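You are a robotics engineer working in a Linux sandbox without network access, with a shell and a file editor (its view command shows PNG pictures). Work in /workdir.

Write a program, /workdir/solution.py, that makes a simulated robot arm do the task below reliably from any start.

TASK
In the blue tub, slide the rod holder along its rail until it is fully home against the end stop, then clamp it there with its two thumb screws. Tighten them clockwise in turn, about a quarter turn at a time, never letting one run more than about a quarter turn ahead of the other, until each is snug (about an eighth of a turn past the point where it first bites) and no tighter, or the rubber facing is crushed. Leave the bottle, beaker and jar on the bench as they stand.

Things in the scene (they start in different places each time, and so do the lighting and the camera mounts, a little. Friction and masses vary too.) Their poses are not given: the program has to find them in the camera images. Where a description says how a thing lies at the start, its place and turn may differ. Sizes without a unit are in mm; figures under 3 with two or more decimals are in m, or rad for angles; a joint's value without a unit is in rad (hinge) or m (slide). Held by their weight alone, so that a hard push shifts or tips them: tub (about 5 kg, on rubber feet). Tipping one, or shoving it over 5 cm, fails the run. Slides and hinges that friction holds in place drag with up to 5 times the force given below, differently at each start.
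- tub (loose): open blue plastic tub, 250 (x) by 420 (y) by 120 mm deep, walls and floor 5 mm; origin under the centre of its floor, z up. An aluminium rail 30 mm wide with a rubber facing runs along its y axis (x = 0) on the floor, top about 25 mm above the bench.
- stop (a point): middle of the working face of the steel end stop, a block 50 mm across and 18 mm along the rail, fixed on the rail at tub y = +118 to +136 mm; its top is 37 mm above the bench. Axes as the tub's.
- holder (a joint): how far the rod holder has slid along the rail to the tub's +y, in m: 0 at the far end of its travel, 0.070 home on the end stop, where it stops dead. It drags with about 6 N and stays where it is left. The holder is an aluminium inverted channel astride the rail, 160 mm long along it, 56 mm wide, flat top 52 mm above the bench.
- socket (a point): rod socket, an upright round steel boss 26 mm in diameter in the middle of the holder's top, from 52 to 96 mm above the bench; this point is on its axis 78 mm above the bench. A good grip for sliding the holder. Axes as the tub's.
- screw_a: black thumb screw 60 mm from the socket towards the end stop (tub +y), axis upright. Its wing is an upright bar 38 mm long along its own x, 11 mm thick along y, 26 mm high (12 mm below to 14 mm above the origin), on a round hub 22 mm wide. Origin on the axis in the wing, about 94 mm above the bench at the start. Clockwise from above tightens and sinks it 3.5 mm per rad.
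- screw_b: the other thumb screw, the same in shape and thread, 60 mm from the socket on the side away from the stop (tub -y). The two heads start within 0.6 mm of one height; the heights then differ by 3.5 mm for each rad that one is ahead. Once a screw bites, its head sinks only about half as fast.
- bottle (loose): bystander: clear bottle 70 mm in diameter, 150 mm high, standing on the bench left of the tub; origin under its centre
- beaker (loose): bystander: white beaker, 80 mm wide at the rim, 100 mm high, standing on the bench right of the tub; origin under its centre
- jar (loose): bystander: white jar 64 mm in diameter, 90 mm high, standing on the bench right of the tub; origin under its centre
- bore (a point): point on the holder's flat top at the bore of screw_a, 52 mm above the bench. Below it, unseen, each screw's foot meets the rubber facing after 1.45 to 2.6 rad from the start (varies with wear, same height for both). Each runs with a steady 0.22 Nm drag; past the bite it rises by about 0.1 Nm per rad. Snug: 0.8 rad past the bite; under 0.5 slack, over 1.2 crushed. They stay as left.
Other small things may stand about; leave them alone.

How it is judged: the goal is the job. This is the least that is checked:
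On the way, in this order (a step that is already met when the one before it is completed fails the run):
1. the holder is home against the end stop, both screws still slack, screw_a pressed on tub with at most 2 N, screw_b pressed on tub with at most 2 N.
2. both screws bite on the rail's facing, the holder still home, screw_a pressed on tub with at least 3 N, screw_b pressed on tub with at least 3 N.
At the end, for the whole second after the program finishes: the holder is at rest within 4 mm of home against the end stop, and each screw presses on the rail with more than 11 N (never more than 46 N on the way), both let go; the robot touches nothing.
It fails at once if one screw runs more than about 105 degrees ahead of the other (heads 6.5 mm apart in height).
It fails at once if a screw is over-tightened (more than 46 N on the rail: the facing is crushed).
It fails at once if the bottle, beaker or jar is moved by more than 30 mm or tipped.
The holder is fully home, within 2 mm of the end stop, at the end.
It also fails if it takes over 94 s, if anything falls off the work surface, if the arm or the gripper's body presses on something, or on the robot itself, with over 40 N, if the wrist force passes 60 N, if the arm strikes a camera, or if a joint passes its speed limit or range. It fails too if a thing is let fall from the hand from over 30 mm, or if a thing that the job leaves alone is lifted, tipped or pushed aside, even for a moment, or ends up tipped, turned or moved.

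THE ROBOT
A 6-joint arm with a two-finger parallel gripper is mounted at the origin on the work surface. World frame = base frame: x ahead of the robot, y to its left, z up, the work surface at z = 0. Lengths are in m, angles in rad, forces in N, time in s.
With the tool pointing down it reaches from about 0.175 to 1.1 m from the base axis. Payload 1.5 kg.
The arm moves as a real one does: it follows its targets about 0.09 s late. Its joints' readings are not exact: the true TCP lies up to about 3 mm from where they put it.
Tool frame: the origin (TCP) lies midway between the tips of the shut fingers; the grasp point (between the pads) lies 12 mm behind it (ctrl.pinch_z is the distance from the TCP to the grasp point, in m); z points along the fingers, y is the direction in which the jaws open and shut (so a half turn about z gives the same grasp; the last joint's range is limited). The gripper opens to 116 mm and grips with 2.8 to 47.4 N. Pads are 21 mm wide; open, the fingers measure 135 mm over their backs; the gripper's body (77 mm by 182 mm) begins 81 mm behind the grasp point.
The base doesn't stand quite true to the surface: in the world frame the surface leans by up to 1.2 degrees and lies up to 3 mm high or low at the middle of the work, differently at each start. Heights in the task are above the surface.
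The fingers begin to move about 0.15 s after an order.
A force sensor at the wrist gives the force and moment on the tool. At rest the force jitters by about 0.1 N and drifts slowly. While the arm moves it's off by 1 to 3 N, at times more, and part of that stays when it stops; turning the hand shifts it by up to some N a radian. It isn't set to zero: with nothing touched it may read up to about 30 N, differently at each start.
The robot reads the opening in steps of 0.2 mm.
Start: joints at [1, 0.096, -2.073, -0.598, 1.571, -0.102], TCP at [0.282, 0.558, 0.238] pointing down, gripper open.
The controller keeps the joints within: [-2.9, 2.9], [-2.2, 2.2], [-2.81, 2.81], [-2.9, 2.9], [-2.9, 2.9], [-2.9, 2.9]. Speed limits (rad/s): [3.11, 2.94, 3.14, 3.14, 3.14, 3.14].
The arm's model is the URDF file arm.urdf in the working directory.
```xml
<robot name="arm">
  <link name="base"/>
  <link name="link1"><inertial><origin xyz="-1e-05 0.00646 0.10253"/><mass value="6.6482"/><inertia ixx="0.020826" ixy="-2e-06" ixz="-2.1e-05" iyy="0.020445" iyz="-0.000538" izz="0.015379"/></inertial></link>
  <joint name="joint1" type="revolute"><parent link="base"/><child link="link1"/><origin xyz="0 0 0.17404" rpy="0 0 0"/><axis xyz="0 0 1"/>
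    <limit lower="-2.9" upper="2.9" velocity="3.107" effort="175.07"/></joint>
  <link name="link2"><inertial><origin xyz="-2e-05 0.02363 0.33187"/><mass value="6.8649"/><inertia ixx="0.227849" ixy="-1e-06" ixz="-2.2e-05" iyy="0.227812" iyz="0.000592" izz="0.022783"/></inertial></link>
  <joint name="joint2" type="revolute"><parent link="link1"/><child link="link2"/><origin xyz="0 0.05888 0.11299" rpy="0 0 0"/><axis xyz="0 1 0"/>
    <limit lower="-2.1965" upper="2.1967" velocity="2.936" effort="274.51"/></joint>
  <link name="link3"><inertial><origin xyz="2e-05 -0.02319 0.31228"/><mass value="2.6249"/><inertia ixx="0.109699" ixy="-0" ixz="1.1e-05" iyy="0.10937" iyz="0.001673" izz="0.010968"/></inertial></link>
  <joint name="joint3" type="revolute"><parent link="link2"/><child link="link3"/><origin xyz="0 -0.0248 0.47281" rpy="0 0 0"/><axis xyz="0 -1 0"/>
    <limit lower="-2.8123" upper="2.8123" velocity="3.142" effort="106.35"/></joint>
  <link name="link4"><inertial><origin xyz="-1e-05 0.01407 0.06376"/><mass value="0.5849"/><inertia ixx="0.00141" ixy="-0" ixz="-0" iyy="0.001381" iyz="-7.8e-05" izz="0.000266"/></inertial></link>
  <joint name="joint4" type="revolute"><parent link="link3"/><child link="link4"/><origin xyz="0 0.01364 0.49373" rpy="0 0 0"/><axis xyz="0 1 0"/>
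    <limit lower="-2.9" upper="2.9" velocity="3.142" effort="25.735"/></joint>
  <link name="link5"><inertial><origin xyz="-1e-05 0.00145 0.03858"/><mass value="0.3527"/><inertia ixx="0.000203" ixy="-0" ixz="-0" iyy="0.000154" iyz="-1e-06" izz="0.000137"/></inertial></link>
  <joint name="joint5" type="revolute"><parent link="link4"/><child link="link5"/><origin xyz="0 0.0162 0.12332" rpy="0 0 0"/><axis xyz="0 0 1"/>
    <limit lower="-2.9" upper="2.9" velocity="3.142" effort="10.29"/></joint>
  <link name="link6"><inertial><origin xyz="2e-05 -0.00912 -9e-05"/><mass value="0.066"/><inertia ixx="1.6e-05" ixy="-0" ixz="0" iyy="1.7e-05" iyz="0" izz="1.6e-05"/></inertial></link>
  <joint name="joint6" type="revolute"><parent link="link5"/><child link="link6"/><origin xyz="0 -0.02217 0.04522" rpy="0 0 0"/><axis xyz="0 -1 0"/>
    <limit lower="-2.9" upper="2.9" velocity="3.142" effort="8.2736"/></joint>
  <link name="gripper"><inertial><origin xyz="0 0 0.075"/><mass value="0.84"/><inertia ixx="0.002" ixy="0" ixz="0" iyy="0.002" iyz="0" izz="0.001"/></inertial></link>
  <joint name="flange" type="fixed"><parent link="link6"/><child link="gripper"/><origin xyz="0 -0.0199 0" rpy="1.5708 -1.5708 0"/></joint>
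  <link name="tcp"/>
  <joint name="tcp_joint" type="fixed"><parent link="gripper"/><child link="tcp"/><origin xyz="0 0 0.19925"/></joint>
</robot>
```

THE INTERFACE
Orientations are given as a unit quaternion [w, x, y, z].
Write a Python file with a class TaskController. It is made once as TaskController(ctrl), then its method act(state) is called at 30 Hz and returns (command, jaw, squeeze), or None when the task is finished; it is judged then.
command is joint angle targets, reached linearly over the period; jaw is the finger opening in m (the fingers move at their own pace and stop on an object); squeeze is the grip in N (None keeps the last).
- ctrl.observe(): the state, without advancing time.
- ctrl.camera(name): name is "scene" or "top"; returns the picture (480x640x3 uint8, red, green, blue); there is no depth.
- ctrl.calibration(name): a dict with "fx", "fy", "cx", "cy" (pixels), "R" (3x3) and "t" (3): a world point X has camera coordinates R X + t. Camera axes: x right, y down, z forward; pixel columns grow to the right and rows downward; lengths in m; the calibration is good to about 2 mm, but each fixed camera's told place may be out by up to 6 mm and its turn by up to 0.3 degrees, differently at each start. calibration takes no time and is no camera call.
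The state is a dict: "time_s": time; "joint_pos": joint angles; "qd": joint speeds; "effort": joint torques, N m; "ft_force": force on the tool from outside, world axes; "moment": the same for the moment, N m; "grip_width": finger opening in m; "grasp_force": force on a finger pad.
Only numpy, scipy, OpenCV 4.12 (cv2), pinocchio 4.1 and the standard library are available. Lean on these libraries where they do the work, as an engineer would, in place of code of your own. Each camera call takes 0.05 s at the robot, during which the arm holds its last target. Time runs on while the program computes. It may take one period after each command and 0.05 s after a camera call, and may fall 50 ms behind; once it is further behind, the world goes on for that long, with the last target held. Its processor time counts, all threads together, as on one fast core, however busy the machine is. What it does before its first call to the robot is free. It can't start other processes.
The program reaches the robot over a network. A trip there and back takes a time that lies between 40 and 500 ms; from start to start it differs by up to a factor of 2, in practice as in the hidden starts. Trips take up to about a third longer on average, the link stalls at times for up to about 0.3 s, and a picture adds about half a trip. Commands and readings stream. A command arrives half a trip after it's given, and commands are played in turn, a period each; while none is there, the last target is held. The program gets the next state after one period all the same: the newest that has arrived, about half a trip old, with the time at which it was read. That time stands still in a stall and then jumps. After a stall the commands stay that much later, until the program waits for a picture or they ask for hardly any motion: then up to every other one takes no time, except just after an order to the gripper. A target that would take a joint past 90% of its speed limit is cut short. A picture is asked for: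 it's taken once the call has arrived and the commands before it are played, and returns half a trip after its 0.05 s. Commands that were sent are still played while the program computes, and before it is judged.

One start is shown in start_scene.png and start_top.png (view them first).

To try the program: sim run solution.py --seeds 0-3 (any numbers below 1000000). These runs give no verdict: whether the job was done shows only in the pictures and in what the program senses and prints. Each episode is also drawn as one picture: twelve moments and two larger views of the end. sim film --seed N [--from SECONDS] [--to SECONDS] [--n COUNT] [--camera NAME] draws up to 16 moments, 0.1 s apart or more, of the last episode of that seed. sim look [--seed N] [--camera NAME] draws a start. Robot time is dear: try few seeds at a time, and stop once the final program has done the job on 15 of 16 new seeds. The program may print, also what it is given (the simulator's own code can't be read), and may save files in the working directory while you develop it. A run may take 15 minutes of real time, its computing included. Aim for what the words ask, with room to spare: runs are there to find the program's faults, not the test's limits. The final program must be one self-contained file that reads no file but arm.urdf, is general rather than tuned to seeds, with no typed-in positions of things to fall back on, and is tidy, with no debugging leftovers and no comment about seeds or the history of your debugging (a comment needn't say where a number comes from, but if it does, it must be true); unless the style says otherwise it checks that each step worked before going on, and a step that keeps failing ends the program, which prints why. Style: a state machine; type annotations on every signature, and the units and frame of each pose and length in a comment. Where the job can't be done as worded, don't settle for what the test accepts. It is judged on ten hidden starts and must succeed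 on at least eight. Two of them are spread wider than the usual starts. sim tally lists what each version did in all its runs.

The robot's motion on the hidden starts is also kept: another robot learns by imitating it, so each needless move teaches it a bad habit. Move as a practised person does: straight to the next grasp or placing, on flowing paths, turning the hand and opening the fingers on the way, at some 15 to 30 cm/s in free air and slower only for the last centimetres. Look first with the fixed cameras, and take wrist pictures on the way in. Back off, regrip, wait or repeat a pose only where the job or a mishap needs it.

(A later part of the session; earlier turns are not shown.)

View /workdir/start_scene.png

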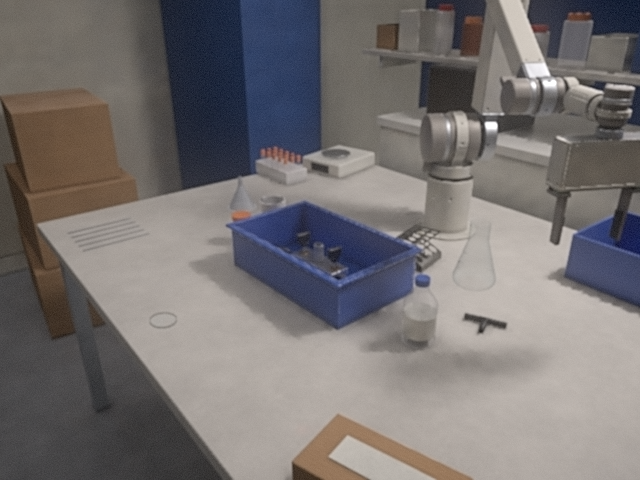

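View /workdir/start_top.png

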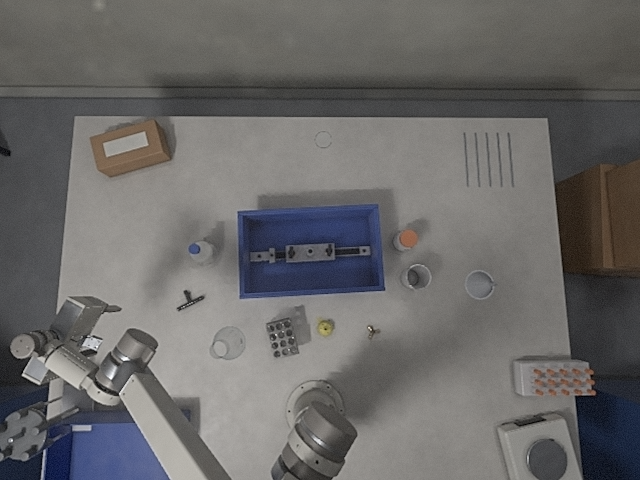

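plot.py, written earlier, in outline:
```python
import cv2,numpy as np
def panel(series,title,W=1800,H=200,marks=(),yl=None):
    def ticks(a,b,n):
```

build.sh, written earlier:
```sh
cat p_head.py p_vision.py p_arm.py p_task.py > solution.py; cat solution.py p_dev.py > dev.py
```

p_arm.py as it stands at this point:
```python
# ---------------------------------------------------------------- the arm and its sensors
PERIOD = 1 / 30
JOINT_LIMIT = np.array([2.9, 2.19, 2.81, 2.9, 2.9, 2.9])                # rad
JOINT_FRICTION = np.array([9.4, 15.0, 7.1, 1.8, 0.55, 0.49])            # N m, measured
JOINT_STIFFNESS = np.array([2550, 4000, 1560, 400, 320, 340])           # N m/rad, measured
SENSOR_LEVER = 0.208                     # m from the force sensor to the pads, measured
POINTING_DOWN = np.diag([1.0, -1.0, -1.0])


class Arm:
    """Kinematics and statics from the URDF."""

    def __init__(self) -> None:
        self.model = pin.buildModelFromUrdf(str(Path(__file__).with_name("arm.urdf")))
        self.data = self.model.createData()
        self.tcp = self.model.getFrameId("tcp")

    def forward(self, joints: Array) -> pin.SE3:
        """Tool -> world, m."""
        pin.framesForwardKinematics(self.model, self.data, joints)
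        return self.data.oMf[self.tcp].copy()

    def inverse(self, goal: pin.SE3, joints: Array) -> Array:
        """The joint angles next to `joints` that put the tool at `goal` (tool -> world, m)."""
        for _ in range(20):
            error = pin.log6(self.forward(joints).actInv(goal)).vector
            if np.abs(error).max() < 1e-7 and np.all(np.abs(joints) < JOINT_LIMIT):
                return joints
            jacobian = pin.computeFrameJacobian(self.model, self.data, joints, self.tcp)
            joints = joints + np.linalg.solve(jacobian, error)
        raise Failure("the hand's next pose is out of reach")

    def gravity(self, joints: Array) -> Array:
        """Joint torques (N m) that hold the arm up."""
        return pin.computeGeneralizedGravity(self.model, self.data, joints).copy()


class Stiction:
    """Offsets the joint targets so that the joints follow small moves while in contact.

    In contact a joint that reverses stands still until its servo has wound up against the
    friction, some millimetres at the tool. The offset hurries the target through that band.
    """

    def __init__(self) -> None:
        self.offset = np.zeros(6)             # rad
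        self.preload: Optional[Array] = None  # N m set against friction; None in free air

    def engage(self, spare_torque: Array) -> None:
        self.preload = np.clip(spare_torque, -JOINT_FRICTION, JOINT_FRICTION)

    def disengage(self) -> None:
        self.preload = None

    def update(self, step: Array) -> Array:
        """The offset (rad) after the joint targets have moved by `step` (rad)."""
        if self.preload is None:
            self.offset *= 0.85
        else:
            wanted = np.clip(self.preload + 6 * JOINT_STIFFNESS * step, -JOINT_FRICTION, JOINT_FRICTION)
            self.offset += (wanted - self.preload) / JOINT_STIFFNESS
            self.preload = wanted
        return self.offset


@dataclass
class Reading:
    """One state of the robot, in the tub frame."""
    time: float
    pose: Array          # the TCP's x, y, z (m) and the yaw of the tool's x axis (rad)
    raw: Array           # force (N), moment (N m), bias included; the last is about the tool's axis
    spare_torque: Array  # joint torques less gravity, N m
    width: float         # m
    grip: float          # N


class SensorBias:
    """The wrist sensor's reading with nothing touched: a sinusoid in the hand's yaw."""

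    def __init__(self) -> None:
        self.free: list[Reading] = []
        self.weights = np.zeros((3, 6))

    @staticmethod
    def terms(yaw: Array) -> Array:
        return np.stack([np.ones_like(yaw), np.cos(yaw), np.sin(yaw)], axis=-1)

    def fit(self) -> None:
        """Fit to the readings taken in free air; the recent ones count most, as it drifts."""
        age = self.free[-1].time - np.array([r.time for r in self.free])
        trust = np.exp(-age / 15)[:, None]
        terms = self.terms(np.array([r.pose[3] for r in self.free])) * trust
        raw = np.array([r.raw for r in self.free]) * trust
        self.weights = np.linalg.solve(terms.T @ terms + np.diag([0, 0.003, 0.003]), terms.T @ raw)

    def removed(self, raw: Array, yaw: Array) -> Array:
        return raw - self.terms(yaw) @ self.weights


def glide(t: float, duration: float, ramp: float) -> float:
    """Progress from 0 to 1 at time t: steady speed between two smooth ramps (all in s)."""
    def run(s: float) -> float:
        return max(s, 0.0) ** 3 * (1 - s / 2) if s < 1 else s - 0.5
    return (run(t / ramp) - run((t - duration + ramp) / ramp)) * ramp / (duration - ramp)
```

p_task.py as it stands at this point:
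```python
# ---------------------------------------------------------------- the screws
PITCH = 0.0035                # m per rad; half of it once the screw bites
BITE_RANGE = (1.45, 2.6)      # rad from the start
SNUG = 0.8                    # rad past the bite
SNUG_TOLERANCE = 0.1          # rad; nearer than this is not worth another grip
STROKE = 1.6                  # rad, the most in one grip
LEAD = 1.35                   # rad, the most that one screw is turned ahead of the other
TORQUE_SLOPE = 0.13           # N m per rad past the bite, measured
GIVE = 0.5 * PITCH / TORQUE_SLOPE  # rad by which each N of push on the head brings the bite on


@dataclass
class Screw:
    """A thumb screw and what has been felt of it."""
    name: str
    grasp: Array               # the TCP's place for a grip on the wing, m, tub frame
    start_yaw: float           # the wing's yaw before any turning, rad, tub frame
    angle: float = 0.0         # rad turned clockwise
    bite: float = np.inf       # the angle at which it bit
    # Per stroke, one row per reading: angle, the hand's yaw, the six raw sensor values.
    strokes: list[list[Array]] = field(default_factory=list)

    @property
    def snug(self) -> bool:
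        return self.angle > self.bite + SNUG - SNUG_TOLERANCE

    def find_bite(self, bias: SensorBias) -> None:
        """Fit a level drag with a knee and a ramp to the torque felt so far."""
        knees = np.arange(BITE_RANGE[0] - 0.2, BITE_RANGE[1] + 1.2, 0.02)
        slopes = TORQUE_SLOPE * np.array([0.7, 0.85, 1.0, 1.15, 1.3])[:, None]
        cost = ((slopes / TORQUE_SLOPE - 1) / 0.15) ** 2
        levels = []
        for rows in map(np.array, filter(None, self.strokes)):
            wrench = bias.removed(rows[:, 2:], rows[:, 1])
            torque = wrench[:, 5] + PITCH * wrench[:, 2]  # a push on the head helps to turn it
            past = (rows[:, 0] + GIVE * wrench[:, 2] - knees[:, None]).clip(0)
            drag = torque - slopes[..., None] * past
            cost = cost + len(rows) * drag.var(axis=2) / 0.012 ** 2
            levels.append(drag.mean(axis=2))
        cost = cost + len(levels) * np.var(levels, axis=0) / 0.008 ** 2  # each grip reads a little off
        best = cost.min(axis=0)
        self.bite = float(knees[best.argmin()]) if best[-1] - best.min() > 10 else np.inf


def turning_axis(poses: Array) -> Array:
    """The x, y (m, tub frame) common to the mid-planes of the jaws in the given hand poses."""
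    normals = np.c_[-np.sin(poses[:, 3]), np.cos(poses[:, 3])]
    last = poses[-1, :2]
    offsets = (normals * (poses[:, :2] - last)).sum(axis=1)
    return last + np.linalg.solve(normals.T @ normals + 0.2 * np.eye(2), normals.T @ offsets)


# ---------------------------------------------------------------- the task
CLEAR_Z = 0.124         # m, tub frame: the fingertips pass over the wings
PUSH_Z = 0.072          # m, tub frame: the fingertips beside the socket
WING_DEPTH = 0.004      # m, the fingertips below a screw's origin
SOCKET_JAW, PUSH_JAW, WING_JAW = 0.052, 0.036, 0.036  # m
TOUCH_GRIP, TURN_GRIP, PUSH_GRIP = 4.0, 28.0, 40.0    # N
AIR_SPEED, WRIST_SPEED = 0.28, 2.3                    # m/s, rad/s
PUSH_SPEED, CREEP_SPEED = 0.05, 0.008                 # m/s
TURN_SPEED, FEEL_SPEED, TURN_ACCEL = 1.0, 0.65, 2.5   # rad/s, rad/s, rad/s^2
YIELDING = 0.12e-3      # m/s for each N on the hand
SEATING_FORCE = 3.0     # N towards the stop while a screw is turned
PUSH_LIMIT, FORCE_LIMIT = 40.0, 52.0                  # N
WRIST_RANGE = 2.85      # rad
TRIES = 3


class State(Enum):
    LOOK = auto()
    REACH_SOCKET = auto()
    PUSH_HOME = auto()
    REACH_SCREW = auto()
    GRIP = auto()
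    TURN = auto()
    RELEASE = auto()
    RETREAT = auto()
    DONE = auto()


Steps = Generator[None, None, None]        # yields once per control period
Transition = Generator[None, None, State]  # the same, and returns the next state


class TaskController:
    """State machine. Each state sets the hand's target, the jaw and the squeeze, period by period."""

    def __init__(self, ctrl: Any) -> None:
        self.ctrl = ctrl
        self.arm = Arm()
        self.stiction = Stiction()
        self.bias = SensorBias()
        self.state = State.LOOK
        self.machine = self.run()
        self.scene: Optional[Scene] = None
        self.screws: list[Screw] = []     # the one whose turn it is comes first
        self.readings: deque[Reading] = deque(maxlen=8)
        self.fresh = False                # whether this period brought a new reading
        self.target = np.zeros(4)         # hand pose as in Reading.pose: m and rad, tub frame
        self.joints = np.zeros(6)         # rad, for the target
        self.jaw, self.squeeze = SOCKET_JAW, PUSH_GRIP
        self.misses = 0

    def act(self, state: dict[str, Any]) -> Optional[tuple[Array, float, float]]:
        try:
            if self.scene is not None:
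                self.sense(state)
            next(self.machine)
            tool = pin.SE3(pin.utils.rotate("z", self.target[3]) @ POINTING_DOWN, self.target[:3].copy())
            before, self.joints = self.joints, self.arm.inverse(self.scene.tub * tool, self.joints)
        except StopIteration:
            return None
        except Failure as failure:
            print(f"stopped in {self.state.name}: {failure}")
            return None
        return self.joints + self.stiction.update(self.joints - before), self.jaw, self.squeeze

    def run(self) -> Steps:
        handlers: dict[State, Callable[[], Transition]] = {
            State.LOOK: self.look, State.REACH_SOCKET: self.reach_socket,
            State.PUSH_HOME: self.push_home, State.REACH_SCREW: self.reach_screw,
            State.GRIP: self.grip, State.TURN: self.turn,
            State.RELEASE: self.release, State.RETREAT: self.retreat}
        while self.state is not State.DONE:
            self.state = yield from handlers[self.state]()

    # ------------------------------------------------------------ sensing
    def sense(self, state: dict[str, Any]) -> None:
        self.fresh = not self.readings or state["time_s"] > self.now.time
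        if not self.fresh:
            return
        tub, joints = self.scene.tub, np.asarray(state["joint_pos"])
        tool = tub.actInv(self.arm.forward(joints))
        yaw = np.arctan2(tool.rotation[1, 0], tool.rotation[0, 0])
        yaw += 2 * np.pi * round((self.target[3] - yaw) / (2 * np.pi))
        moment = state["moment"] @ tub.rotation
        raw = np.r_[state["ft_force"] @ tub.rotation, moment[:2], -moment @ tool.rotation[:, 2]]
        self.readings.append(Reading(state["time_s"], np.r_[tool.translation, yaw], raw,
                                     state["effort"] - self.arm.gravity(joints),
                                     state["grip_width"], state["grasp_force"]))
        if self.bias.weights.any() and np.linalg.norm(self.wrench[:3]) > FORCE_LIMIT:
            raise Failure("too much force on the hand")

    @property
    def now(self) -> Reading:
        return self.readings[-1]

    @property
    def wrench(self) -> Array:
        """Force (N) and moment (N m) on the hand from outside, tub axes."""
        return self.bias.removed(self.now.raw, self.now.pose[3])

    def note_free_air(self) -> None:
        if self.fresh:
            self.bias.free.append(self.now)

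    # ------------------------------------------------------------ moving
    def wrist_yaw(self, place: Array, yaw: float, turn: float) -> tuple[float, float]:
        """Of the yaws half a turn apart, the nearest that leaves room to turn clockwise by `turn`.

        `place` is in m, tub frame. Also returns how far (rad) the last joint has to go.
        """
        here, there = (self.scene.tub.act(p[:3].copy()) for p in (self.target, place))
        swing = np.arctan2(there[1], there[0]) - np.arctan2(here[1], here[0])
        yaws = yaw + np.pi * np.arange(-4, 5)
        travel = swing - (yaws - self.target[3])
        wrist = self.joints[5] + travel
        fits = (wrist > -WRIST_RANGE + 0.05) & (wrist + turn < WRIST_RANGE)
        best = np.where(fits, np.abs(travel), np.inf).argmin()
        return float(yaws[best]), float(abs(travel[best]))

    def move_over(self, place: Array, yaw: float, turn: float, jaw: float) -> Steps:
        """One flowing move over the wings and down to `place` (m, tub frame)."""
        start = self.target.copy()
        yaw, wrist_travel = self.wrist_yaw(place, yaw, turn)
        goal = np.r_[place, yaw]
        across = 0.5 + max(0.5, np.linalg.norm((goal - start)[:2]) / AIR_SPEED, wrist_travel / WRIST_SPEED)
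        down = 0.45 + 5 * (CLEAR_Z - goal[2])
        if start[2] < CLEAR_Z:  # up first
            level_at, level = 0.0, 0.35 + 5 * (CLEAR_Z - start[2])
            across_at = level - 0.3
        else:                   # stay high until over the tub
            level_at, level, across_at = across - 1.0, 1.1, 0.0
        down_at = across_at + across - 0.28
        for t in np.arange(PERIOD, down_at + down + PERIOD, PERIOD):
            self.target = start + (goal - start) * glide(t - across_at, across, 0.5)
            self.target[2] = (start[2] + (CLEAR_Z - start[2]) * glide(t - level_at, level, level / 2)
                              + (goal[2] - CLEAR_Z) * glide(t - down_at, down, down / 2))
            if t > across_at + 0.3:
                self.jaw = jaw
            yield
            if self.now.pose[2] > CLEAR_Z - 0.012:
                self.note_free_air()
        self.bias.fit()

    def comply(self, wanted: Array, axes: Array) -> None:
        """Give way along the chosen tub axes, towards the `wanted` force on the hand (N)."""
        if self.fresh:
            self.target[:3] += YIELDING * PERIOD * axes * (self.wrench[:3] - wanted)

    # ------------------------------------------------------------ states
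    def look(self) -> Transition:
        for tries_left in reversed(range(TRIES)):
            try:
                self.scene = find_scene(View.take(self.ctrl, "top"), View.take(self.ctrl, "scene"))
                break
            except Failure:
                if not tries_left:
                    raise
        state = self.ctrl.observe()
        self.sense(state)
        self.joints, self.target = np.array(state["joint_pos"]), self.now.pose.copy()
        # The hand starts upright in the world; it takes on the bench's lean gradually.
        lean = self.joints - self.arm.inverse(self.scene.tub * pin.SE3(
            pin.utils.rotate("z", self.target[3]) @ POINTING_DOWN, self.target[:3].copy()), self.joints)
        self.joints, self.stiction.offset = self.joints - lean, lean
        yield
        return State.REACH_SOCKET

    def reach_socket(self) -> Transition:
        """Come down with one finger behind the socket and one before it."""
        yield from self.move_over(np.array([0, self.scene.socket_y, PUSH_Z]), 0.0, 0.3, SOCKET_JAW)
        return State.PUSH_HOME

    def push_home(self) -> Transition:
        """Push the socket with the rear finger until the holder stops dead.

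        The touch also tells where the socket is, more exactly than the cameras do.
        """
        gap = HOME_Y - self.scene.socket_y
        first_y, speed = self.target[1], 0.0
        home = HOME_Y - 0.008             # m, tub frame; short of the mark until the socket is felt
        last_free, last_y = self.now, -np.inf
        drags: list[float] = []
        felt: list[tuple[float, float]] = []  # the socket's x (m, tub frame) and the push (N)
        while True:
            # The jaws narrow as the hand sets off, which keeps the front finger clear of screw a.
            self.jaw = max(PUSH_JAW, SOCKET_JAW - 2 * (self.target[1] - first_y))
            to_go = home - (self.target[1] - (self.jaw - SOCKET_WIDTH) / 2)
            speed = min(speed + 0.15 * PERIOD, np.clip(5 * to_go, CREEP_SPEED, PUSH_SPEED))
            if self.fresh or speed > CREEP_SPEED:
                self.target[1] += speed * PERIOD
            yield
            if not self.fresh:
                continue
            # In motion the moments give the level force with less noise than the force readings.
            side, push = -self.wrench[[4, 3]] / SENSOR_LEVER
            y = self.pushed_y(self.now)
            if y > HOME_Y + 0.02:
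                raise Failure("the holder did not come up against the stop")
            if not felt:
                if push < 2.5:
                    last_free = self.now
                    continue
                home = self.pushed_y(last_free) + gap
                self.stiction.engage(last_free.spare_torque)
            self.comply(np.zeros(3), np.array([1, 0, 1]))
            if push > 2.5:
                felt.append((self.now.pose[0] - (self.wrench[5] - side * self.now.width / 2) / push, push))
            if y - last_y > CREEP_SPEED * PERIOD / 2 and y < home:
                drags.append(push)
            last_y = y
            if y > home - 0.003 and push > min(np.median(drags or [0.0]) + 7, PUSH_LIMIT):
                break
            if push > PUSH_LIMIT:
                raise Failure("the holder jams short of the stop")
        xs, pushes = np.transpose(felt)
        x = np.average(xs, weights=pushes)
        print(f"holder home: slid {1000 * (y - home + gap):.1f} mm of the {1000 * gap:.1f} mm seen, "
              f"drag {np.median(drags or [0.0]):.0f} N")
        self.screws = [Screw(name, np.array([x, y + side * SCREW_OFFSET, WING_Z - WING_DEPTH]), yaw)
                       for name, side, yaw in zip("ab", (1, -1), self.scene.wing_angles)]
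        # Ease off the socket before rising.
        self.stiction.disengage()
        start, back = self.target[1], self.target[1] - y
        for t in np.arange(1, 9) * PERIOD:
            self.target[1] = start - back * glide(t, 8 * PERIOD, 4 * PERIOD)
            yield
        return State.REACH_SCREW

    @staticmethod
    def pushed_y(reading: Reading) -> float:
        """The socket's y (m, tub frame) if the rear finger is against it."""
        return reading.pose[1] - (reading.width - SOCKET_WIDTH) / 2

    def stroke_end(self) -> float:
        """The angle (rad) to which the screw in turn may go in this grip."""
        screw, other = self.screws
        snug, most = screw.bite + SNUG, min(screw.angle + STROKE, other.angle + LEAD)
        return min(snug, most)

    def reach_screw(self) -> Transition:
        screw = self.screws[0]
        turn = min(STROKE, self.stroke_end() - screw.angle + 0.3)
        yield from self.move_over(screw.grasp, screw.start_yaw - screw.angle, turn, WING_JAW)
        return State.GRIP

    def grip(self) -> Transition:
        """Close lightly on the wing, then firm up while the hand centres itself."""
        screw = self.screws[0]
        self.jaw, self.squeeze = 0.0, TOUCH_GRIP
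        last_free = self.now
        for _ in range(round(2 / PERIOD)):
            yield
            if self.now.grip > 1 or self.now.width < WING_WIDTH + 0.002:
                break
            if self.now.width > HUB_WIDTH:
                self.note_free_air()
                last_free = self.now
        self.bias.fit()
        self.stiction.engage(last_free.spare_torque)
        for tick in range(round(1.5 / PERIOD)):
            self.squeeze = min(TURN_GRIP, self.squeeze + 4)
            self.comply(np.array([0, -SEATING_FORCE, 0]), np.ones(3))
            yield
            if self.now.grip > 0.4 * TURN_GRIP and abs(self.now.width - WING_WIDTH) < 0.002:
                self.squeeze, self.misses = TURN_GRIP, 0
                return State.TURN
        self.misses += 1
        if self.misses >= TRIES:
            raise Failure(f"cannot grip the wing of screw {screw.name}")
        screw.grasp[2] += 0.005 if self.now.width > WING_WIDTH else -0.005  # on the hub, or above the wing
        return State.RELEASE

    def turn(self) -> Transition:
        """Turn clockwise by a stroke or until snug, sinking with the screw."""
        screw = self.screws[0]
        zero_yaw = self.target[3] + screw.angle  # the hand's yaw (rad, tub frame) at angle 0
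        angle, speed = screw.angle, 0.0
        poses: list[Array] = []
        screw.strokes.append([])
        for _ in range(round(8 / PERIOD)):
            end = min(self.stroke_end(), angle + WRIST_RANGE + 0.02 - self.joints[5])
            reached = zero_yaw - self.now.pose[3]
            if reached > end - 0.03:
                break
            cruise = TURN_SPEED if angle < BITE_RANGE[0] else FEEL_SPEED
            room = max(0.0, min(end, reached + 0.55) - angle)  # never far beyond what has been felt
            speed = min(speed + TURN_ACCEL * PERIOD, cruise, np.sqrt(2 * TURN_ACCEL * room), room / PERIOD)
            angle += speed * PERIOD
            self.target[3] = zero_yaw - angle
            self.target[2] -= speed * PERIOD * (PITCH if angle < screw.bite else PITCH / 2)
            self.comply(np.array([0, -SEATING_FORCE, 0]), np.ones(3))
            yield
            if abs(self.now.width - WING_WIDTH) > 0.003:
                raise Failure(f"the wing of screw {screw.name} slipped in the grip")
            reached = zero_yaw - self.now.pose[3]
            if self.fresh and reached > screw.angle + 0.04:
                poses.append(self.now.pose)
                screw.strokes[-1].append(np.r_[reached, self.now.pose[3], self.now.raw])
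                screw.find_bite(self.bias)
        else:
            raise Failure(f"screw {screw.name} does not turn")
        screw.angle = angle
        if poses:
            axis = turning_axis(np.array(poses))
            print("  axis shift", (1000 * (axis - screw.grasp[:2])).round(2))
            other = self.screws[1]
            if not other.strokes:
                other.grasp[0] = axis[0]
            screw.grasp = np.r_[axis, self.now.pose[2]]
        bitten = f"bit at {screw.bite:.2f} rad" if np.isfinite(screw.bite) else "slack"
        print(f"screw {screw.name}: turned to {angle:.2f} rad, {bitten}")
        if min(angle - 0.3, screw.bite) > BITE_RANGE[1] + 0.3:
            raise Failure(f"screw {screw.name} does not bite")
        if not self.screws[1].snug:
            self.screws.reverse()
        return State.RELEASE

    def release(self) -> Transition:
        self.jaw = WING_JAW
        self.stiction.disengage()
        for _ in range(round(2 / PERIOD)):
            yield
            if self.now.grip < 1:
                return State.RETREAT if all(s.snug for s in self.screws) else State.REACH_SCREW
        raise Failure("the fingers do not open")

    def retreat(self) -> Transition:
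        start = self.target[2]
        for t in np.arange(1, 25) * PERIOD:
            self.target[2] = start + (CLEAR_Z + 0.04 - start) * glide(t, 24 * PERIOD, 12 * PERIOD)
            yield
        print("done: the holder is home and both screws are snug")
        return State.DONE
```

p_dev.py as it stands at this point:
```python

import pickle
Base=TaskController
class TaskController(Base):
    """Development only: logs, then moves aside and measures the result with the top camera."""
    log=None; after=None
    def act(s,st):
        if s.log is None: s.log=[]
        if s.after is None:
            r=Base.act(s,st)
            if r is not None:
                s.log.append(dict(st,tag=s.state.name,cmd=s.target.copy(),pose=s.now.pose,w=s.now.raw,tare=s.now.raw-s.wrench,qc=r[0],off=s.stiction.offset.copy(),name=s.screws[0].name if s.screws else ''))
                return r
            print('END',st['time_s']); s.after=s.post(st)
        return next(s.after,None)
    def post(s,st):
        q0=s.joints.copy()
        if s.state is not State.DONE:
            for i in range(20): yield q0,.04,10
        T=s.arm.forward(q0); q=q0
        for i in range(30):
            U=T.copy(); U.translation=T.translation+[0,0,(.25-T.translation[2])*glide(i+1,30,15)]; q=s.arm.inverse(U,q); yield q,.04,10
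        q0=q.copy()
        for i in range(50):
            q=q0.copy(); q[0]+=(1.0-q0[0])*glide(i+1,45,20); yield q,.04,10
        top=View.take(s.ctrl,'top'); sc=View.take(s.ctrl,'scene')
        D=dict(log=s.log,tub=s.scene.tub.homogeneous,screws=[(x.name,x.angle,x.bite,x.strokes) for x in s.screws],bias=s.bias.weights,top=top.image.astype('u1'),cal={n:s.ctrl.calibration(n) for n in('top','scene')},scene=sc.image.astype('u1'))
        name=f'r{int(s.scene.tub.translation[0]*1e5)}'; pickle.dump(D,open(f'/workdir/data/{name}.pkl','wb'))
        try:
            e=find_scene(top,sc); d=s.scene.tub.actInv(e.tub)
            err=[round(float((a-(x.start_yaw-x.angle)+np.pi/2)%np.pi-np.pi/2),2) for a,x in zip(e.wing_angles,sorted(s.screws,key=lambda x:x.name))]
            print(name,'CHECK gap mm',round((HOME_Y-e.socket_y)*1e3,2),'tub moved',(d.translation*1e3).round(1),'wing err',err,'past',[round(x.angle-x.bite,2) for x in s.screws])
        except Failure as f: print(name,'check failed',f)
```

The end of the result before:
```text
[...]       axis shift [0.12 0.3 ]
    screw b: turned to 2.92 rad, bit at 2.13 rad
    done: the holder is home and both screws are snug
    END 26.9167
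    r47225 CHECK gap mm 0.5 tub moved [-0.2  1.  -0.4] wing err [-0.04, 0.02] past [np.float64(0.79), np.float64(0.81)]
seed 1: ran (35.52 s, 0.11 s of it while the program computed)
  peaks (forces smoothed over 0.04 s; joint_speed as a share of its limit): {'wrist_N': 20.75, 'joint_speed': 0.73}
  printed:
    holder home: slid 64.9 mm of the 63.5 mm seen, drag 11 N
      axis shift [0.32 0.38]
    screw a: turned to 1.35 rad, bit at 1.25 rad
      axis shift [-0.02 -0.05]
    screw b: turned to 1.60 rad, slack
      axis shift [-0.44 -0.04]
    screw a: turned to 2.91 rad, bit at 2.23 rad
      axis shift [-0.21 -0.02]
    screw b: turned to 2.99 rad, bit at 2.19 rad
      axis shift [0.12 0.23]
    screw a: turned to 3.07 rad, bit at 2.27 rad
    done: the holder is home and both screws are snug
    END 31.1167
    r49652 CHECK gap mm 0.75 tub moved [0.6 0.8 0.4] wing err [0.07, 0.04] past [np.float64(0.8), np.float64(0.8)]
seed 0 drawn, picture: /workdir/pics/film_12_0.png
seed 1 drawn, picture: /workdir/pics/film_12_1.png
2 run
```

```bash
cd /workdir; cat > /tmp/t.py <<'E'
import sys; sys.path.insert(0,'/workdir')
import pickle,numpy as np,cv2,glob,os
from plot import *
fs=sorted(glob.glob('data/r*.pkl'),key=os.path.getmtime)[-int(sys.argv[1]):]; P=[];C=[]
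for f in fs:
    D=pickle.load(open(f,'rb')); S=[]
    for n,a,b,st in sorted(D['screws']):
        for r in st:
            if not r: continue
            r=np.array(r); w=r[:,2:]-np.c_[np.ones(len(r)),np.cos(r[:,1]),np.sin(r[:,1])]@D['bias']
            S.append((r[:,0]+.0135*w[:,2],w[:,5]+.0035*w[:,2],0 if n=='a' else 2))
    if S: P.append(panel(S,f,W=900,H=260,yl=(.16,.38),marks=[(b,n) for n,a,b,st in D['screws'] if b<9]))
if len(P)%2: P.append(P[-1]*0)
cv2.imwrite('/tmp/c.png',np.vstack([np.hstack(P[i:i+2]) for i in range(0,len(P),2)]))
for f,o in zip(sys.argv[2:],'ab'): timeplot(f'data/{f}.pkl',f'/tmp/{o}.png',2.5)
E
python /tmp/t.py 2 r47225 r49652
```

View /tmp/a.png

View /tmp/b.png

View /tmp/c.png

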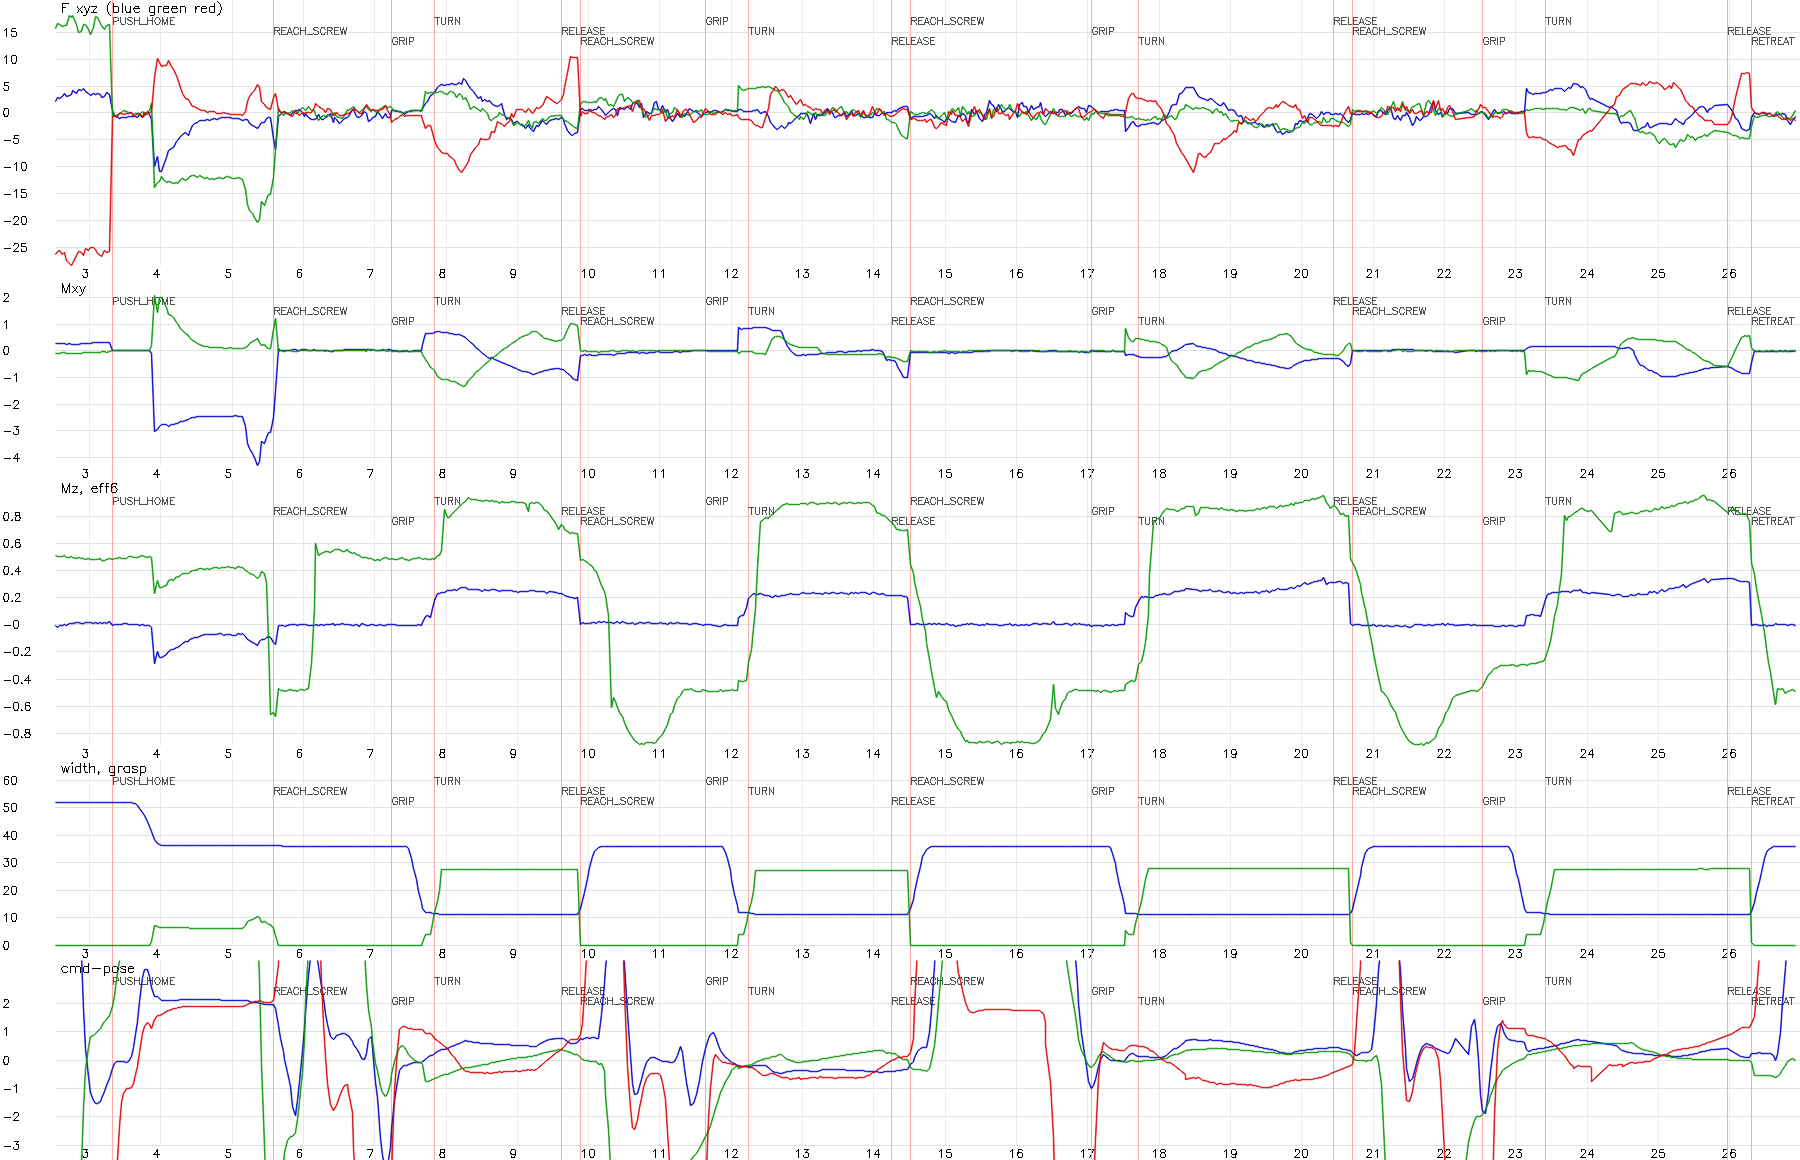

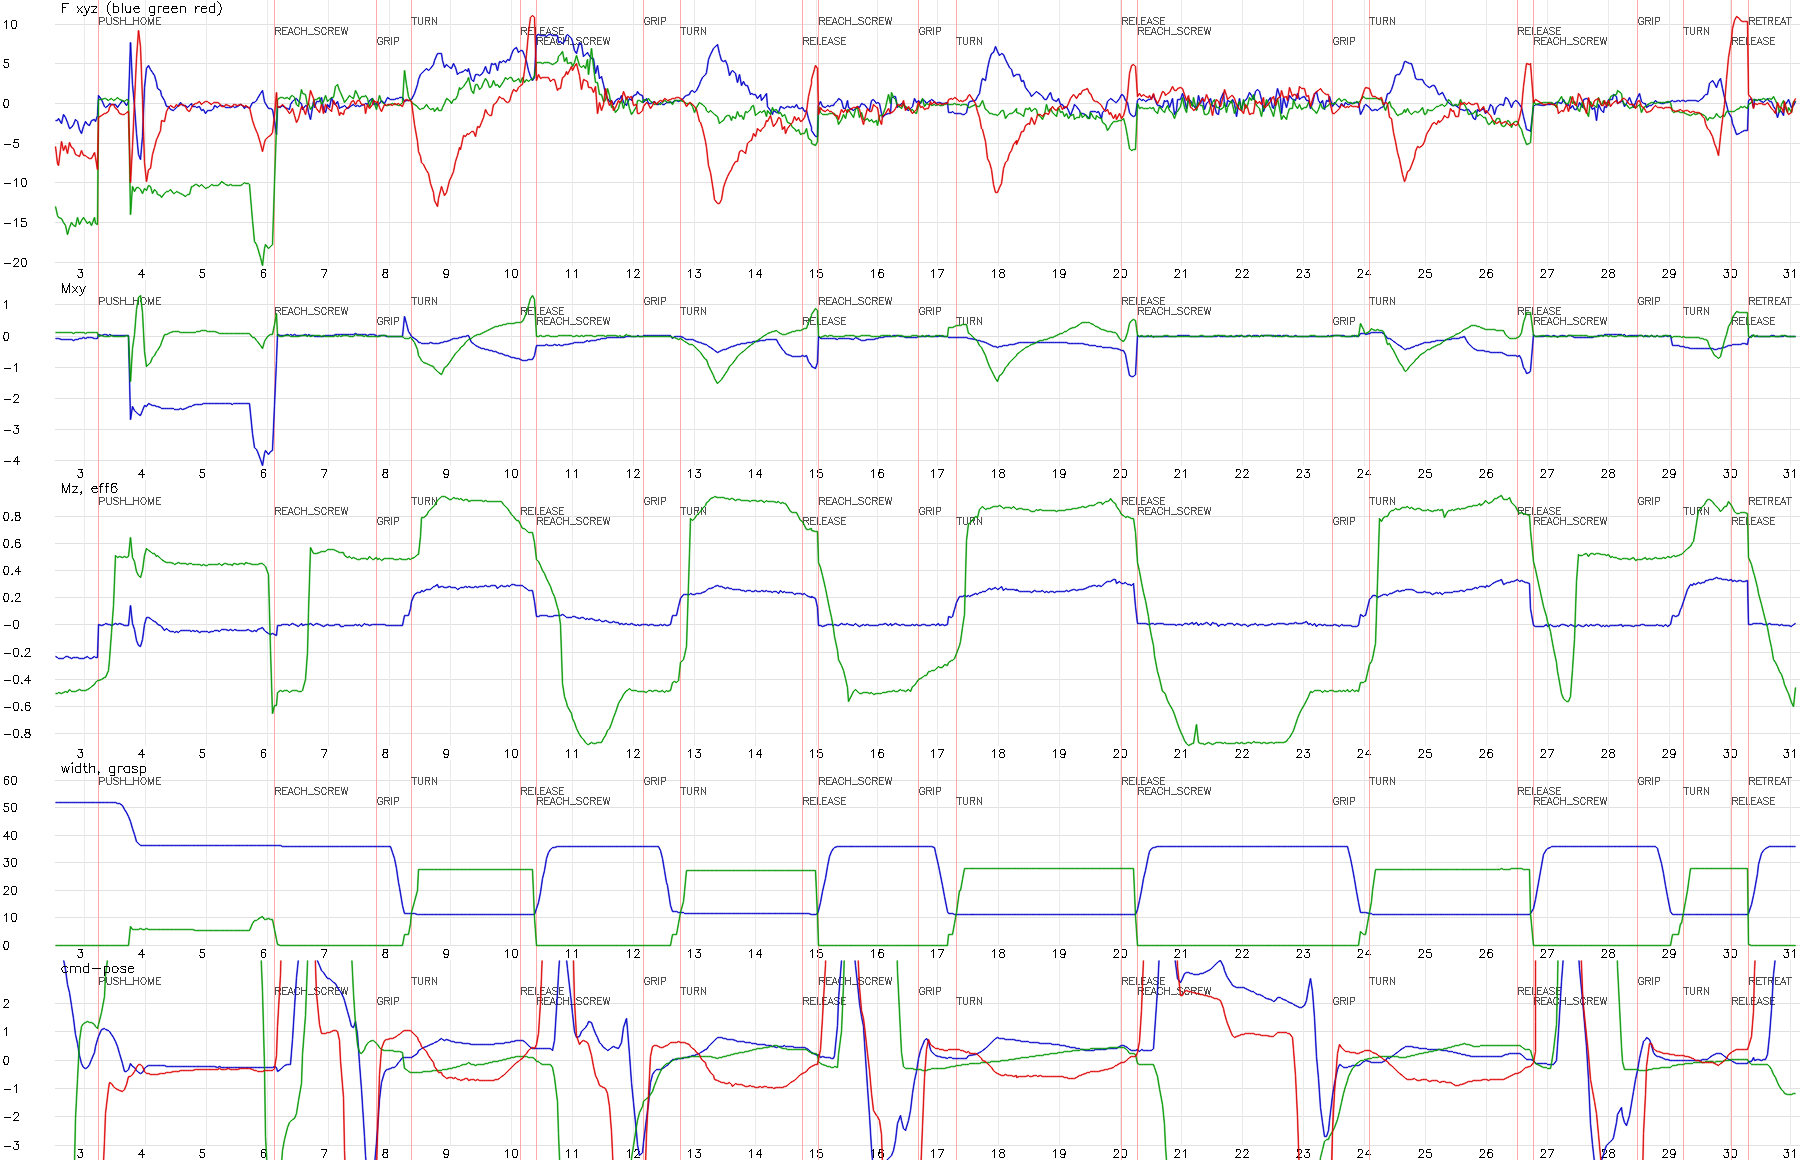

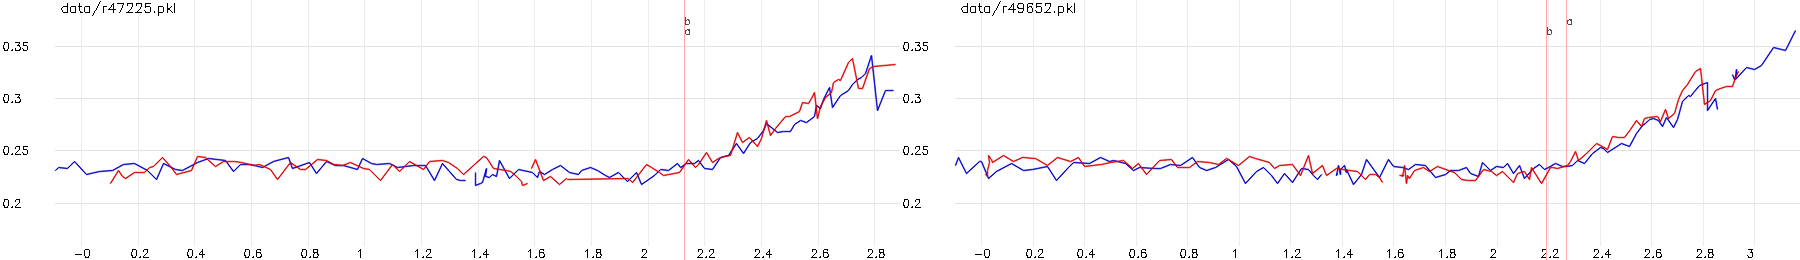

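```bash
cd /workdir; python - <<'E'
def sub(f,*pairs):
    s=open(f).read()
    for a,b in pairs:
        assert s.count(a)==1,a
        s=s.replace(a,b)
    open(f,'w').write(s)
sub('p_arm.py',("""        self.weights = np.linalg.solve(terms.T @ terms + np.diag([0, 0.003, 0.003]), terms.T @ raw)
""","""        # The forces are noisy in motion, so their sinusoids are held small until the data say otherwise.
        for channels, ridge in ((slice(0, 3), 3.0), (slice(3, 6), 0.003)):
            self.weights[:, channels] = np.linalg.solve(terms.T @ terms + np.diag([0, ridge, ridge]),
                                                        terms.T @ raw[:, channels])
"""),("# N m set against friction; None in free air","# N m set against friction; None in free air"),
("self.offset = np.zeros(6)             # rad","self.offset = np.zeros(6)             # rad; fades out in free air"))
sub('p_task.py',
("STROKE = 1.6                  # rad, the most in one grip\nLEAD = 1.35                   # rad, the most that one screw is turned ahead of the other\n",
 "STROKE = 1.6                  # rad turned in one grip\nLEAD = 1.35                   # rad by which one screw is turned ahead of the other\nSTRETCH = 0.12                # rad added to both where that gets the screw snug\n"),
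("""        return min(snug, most)
""","""        return min(snug, most + STRETCH) if snug - SNUG_TOLERANCE < most + STRETCH else most
"""),
("turn = min(STROKE, self.stroke_end() - screw.angle + 0.3)","turn = self.stroke_end() - screw.angle + STRETCH"),
("                screw.find_bite(self.bias)\n","                if reached > BITE_RANGE[0]:\n                    screw.find_bite(self.bias)\n"),
("""        self.stiction.disengage()
        for _ in range(round(2 / PERIOD)):
            yield
            if self.now.grip < 1:
""","""        for _ in range(round(2 / PERIOD)):
            yield
            if self.now.grip < 1:
                self.stiction.disengage()
"""),
("""            print("  axis shift", (1000 * (axis - screw.grasp[:2])).round(2))
""","""            if axis[1] < screw.home_y - 0.0025:
                raise Failure("the holder has slid back from the stop")
"""),
("screw.grasp = np.r_[axis, self.now.pose[2]]","screw.grasp = np.r_[axis[0], max(axis[1], screw.home_y), self.now.pose[2]]"),
("    start_yaw: float  ","    home_y: float              # its axis with the holder home, m, tub frame\n    start_yaw: float  "),
("""        self.screws = [Screw(name, np.array([x, y + side * SCREW_OFFSET, WING_Z - WING_DEPTH]), yaw)
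                       for name, side, yaw in zip("ab", (1, -1), self.scene.wing_angles)]
""","""        for name, home_y, yaw in zip("ab", (y + SCREW_OFFSET, y - SCREW_OFFSET), self.scene.wing_angles):
            grasp = np.array([x, home_y + SEATING_OFFSET, WING_Z - WING_DEPTH])
            self.screws.append(Screw(name, grasp, home_y, yaw))
"""),
("PUSH_LIMIT, FORCE","SEATING_OFFSET = 0.0008  # m towards the stop, so that a first grip nudges the holder that way\nPUSH_LIMIT, FORCE"),
("WRIST_RANGE = 2.85 ","WRIST_RANGE = 2.84 "),
("""            tool = pin.SE3(pin.utils.rotate("z", self.target[3]) @ POINTING_DOWN, self.target[:3].copy())
            before, self.joints = self.joints, self.arm.inverse(self.scene.tub * tool, self.joints)
""","""            before, self.joints = self.joints, self.target_joints(self.joints)
"""),
("""    def wrist_yaw(""",'''    def target_joints(self, near: Array) -> Array:
        """Joint angles (rad) for the target, the tool pointing down the tub's z axis."""
        tool = pin.SE3(pin.utils.rotate("z", self.target[3]) @ POINTING_DOWN, self.target[:3].copy())
        return self.arm.inverse(self.scene.tub * tool, near)

    def wrist_yaw('''),
("""        self.joints, self.target = np.array(state["joint_pos"]), self.now.pose.copy()
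        # The hand starts upright in the world; it takes on the bench's lean gradually.
        lean = self.joints - self.arm.inverse(self.scene.tub * pin.SE3(
            pin.utils.rotate("z", self.target[3]) @ POINTING_DOWN, self.target[:3].copy()), self.joints)
        self.joints, self.stiction.offset = self.joints - lean, lean
""","""        self.target = self.now.pose.copy()
        self.joints = self.target_joints(np.array(state["joint_pos"]))
        # The hand starts upright in the world and takes on the bench's lean as this offset fades.
        self.stiction.offset = state["joint_pos"] - self.joints
"""),
)
sub('p_dev.py',("            print('END',st['time_s']);","            print('END',st['time_s'],'grasp-home',[(x.name,round(float(x.grasp[0])*1e3,1),round(float(x.grasp[1]-x.home_y)*1e3,1)) for x in s.screws]);"),("round(x.angle-x.bite,2)","round(float(x.angle-x.bite),2)"))
E
sh build.sh; sim run dev.py --seeds 2-7 | grep -v drawn; python /tmp/t.py 6
```

View /tmp/c.png

```text
seed 2: ran (31.26 s, 0.09 s of it while the program computed)
  peaks (forces smoothed over 0.04 s; joint_speed as a share of its limit): {'wrist_N': 23.29, 'joint_speed': 0.74}
  printed:
    holder home: slid 28.5 mm of the 26.2 mm seen, drag 8 N
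    screw a: turned to 1.35 rad, slack
    screw b: turned to 1.60 rad, slack
    screw a: turned to 2.88 rad, bit at 2.07 rad
    screw b: turned to 2.85 rad, bit at 2.05 rad
    done: the holder is home and both screws are snug
    END 26.8917 grasp-home [('b', 0.4, 0.0), ('a', -0.3, 0.0)]
    r53154 CHECK gap mm -0.0 tub moved [ 0.1 -0.  -0.1] wing err [0.07, 0.07] past [0.8, 0.81]
seed 3: ran (14.15 s, 0.1 s of it while the program computed)
  peaks (forces smoothed over 0.04 s; joint_speed as a share of its limit): {'wrist_N': 18.05, 'joint_speed': 0.45}
  printed:
    stopped in PUSH_HOME: the holder did not come up against the stop
    END 9.0417 grasp-home []
    r62153 CHECK gap mm -0.25 tub moved [-0.3 18.  -0.1] wing err [] past []
seed 4: ran (32.51 s, 0.11 s of it while the program computed)
  peaks (forces smoothed over 0.04 s; joint_speed as a share of its limit): {'wrist_N': 24.47, 'joint_speed': 0.73}
  printed:
    holder home: slid 41.6 mm of the 25.7 mm seen, drag 9 N
    screw a: turned to 1.35 rad, slack
    screw b: turned to 1.60 rad, slack
    screw a: turned to 2.69 rad, bit at 1.89 rad
    screw b: turned to 2.47 rad, bit at 1.67 rad
    done: the holder is home and both screws are snug
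    END 28.0167 grasp-home [('b', 4.6, 0.0), ('a', 4.1, 0.0)]
    r58936 CHECK gap mm -0.0 tub moved [-0.1 -0.1 -0.1] wing err [-0.02, -0.03] past [0.8, 0.8]
seed 5: ran (31.97 s, 0.12 s of it while the program computed)
  peaks (forces smoothed over 0.04 s; joint_speed as a share of its limit): {'wrist_N': 27.2, 'joint_speed': 0.74}
  printed:
    holder home: slid 57.3 mm of the 52.5 mm seen, drag 12 N
    screw a: turned to 1.35 rad, slack
    screw b: turned to 1.60 rad, slack
    screw a: turned to 2.93 rad, bit at 2.07 rad
    screw b: turned to 3.05 rad, bit at 2.21 rad
    done: the holder is home and both screws are snug
    END 27.45 grasp-home [('b', 2.8, 0.0), ('a', 2.3, 0.0)]
    r52424 CHECK gap mm 0.25 tub moved [ 0.1  0.1 -0.1] wing err [0.14, 0.03] past [0.84, 0.86]
seed 6: ran (38.88 s, 0.09 s of it while the program computed)
  peaks (forces smoothed over 0.04 s; joint_speed as a share of its limit): {'wrist_N': 20.65, 'joint_speed': 0.73}
  printed:
    holder home: slid 71.4 mm of the 67.8 mm seen, drag 12 N
    screw a: turned to 1.35 rad, slack
    screw b: turned to 1.60 rad, slack
    screw a: turned to 2.95 rad, bit at 2.47 rad
    screw b: turned to 3.32 rad, bit at 2.61 rad
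    screw a: turned to 3.21 rad, bit at 2.41 rad
    done: the holder is home and both screws are snug
    END 34.4333 grasp-home [('a', 3.1, 2.4), ('b', 2.7, 1.6)]
    r46247 CHECK gap mm 1.0 tub moved [0.2 2.6 0.2] wing err [0.03, 0.06] past [0.8, 0.71]
seed 7: ran (30.47 s, 0.08 s of it while the program computed)
  peaks (forces smoothed over 0.04 s; joint_speed as a share of its limit): {'wrist_N': 23.77, 'joint_speed': 0.74}
  printed:
    holder home: slid 25.9 mm of the 24.7 mm seen, drag 12 N
    screw a: turned to 1.35 rad, slack
    screw b: turned to 1.60 rad, slack
    screw a: turned to 2.69 rad, bit at 1.89 rad
    screw b: turned to 2.51 rad, bit at 1.71 rad
    done: the holder is home and both screws are snug
    END 26.1167 grasp-home [('b', 6.9, 0.8), ('a', 6.6, 0.9)]
    r47557 CHECK gap mm -0.0 tub moved [-0.   1.3 -0.2] wing err [0.11, 0.05] past [0.8, 0.8]
6 run
```

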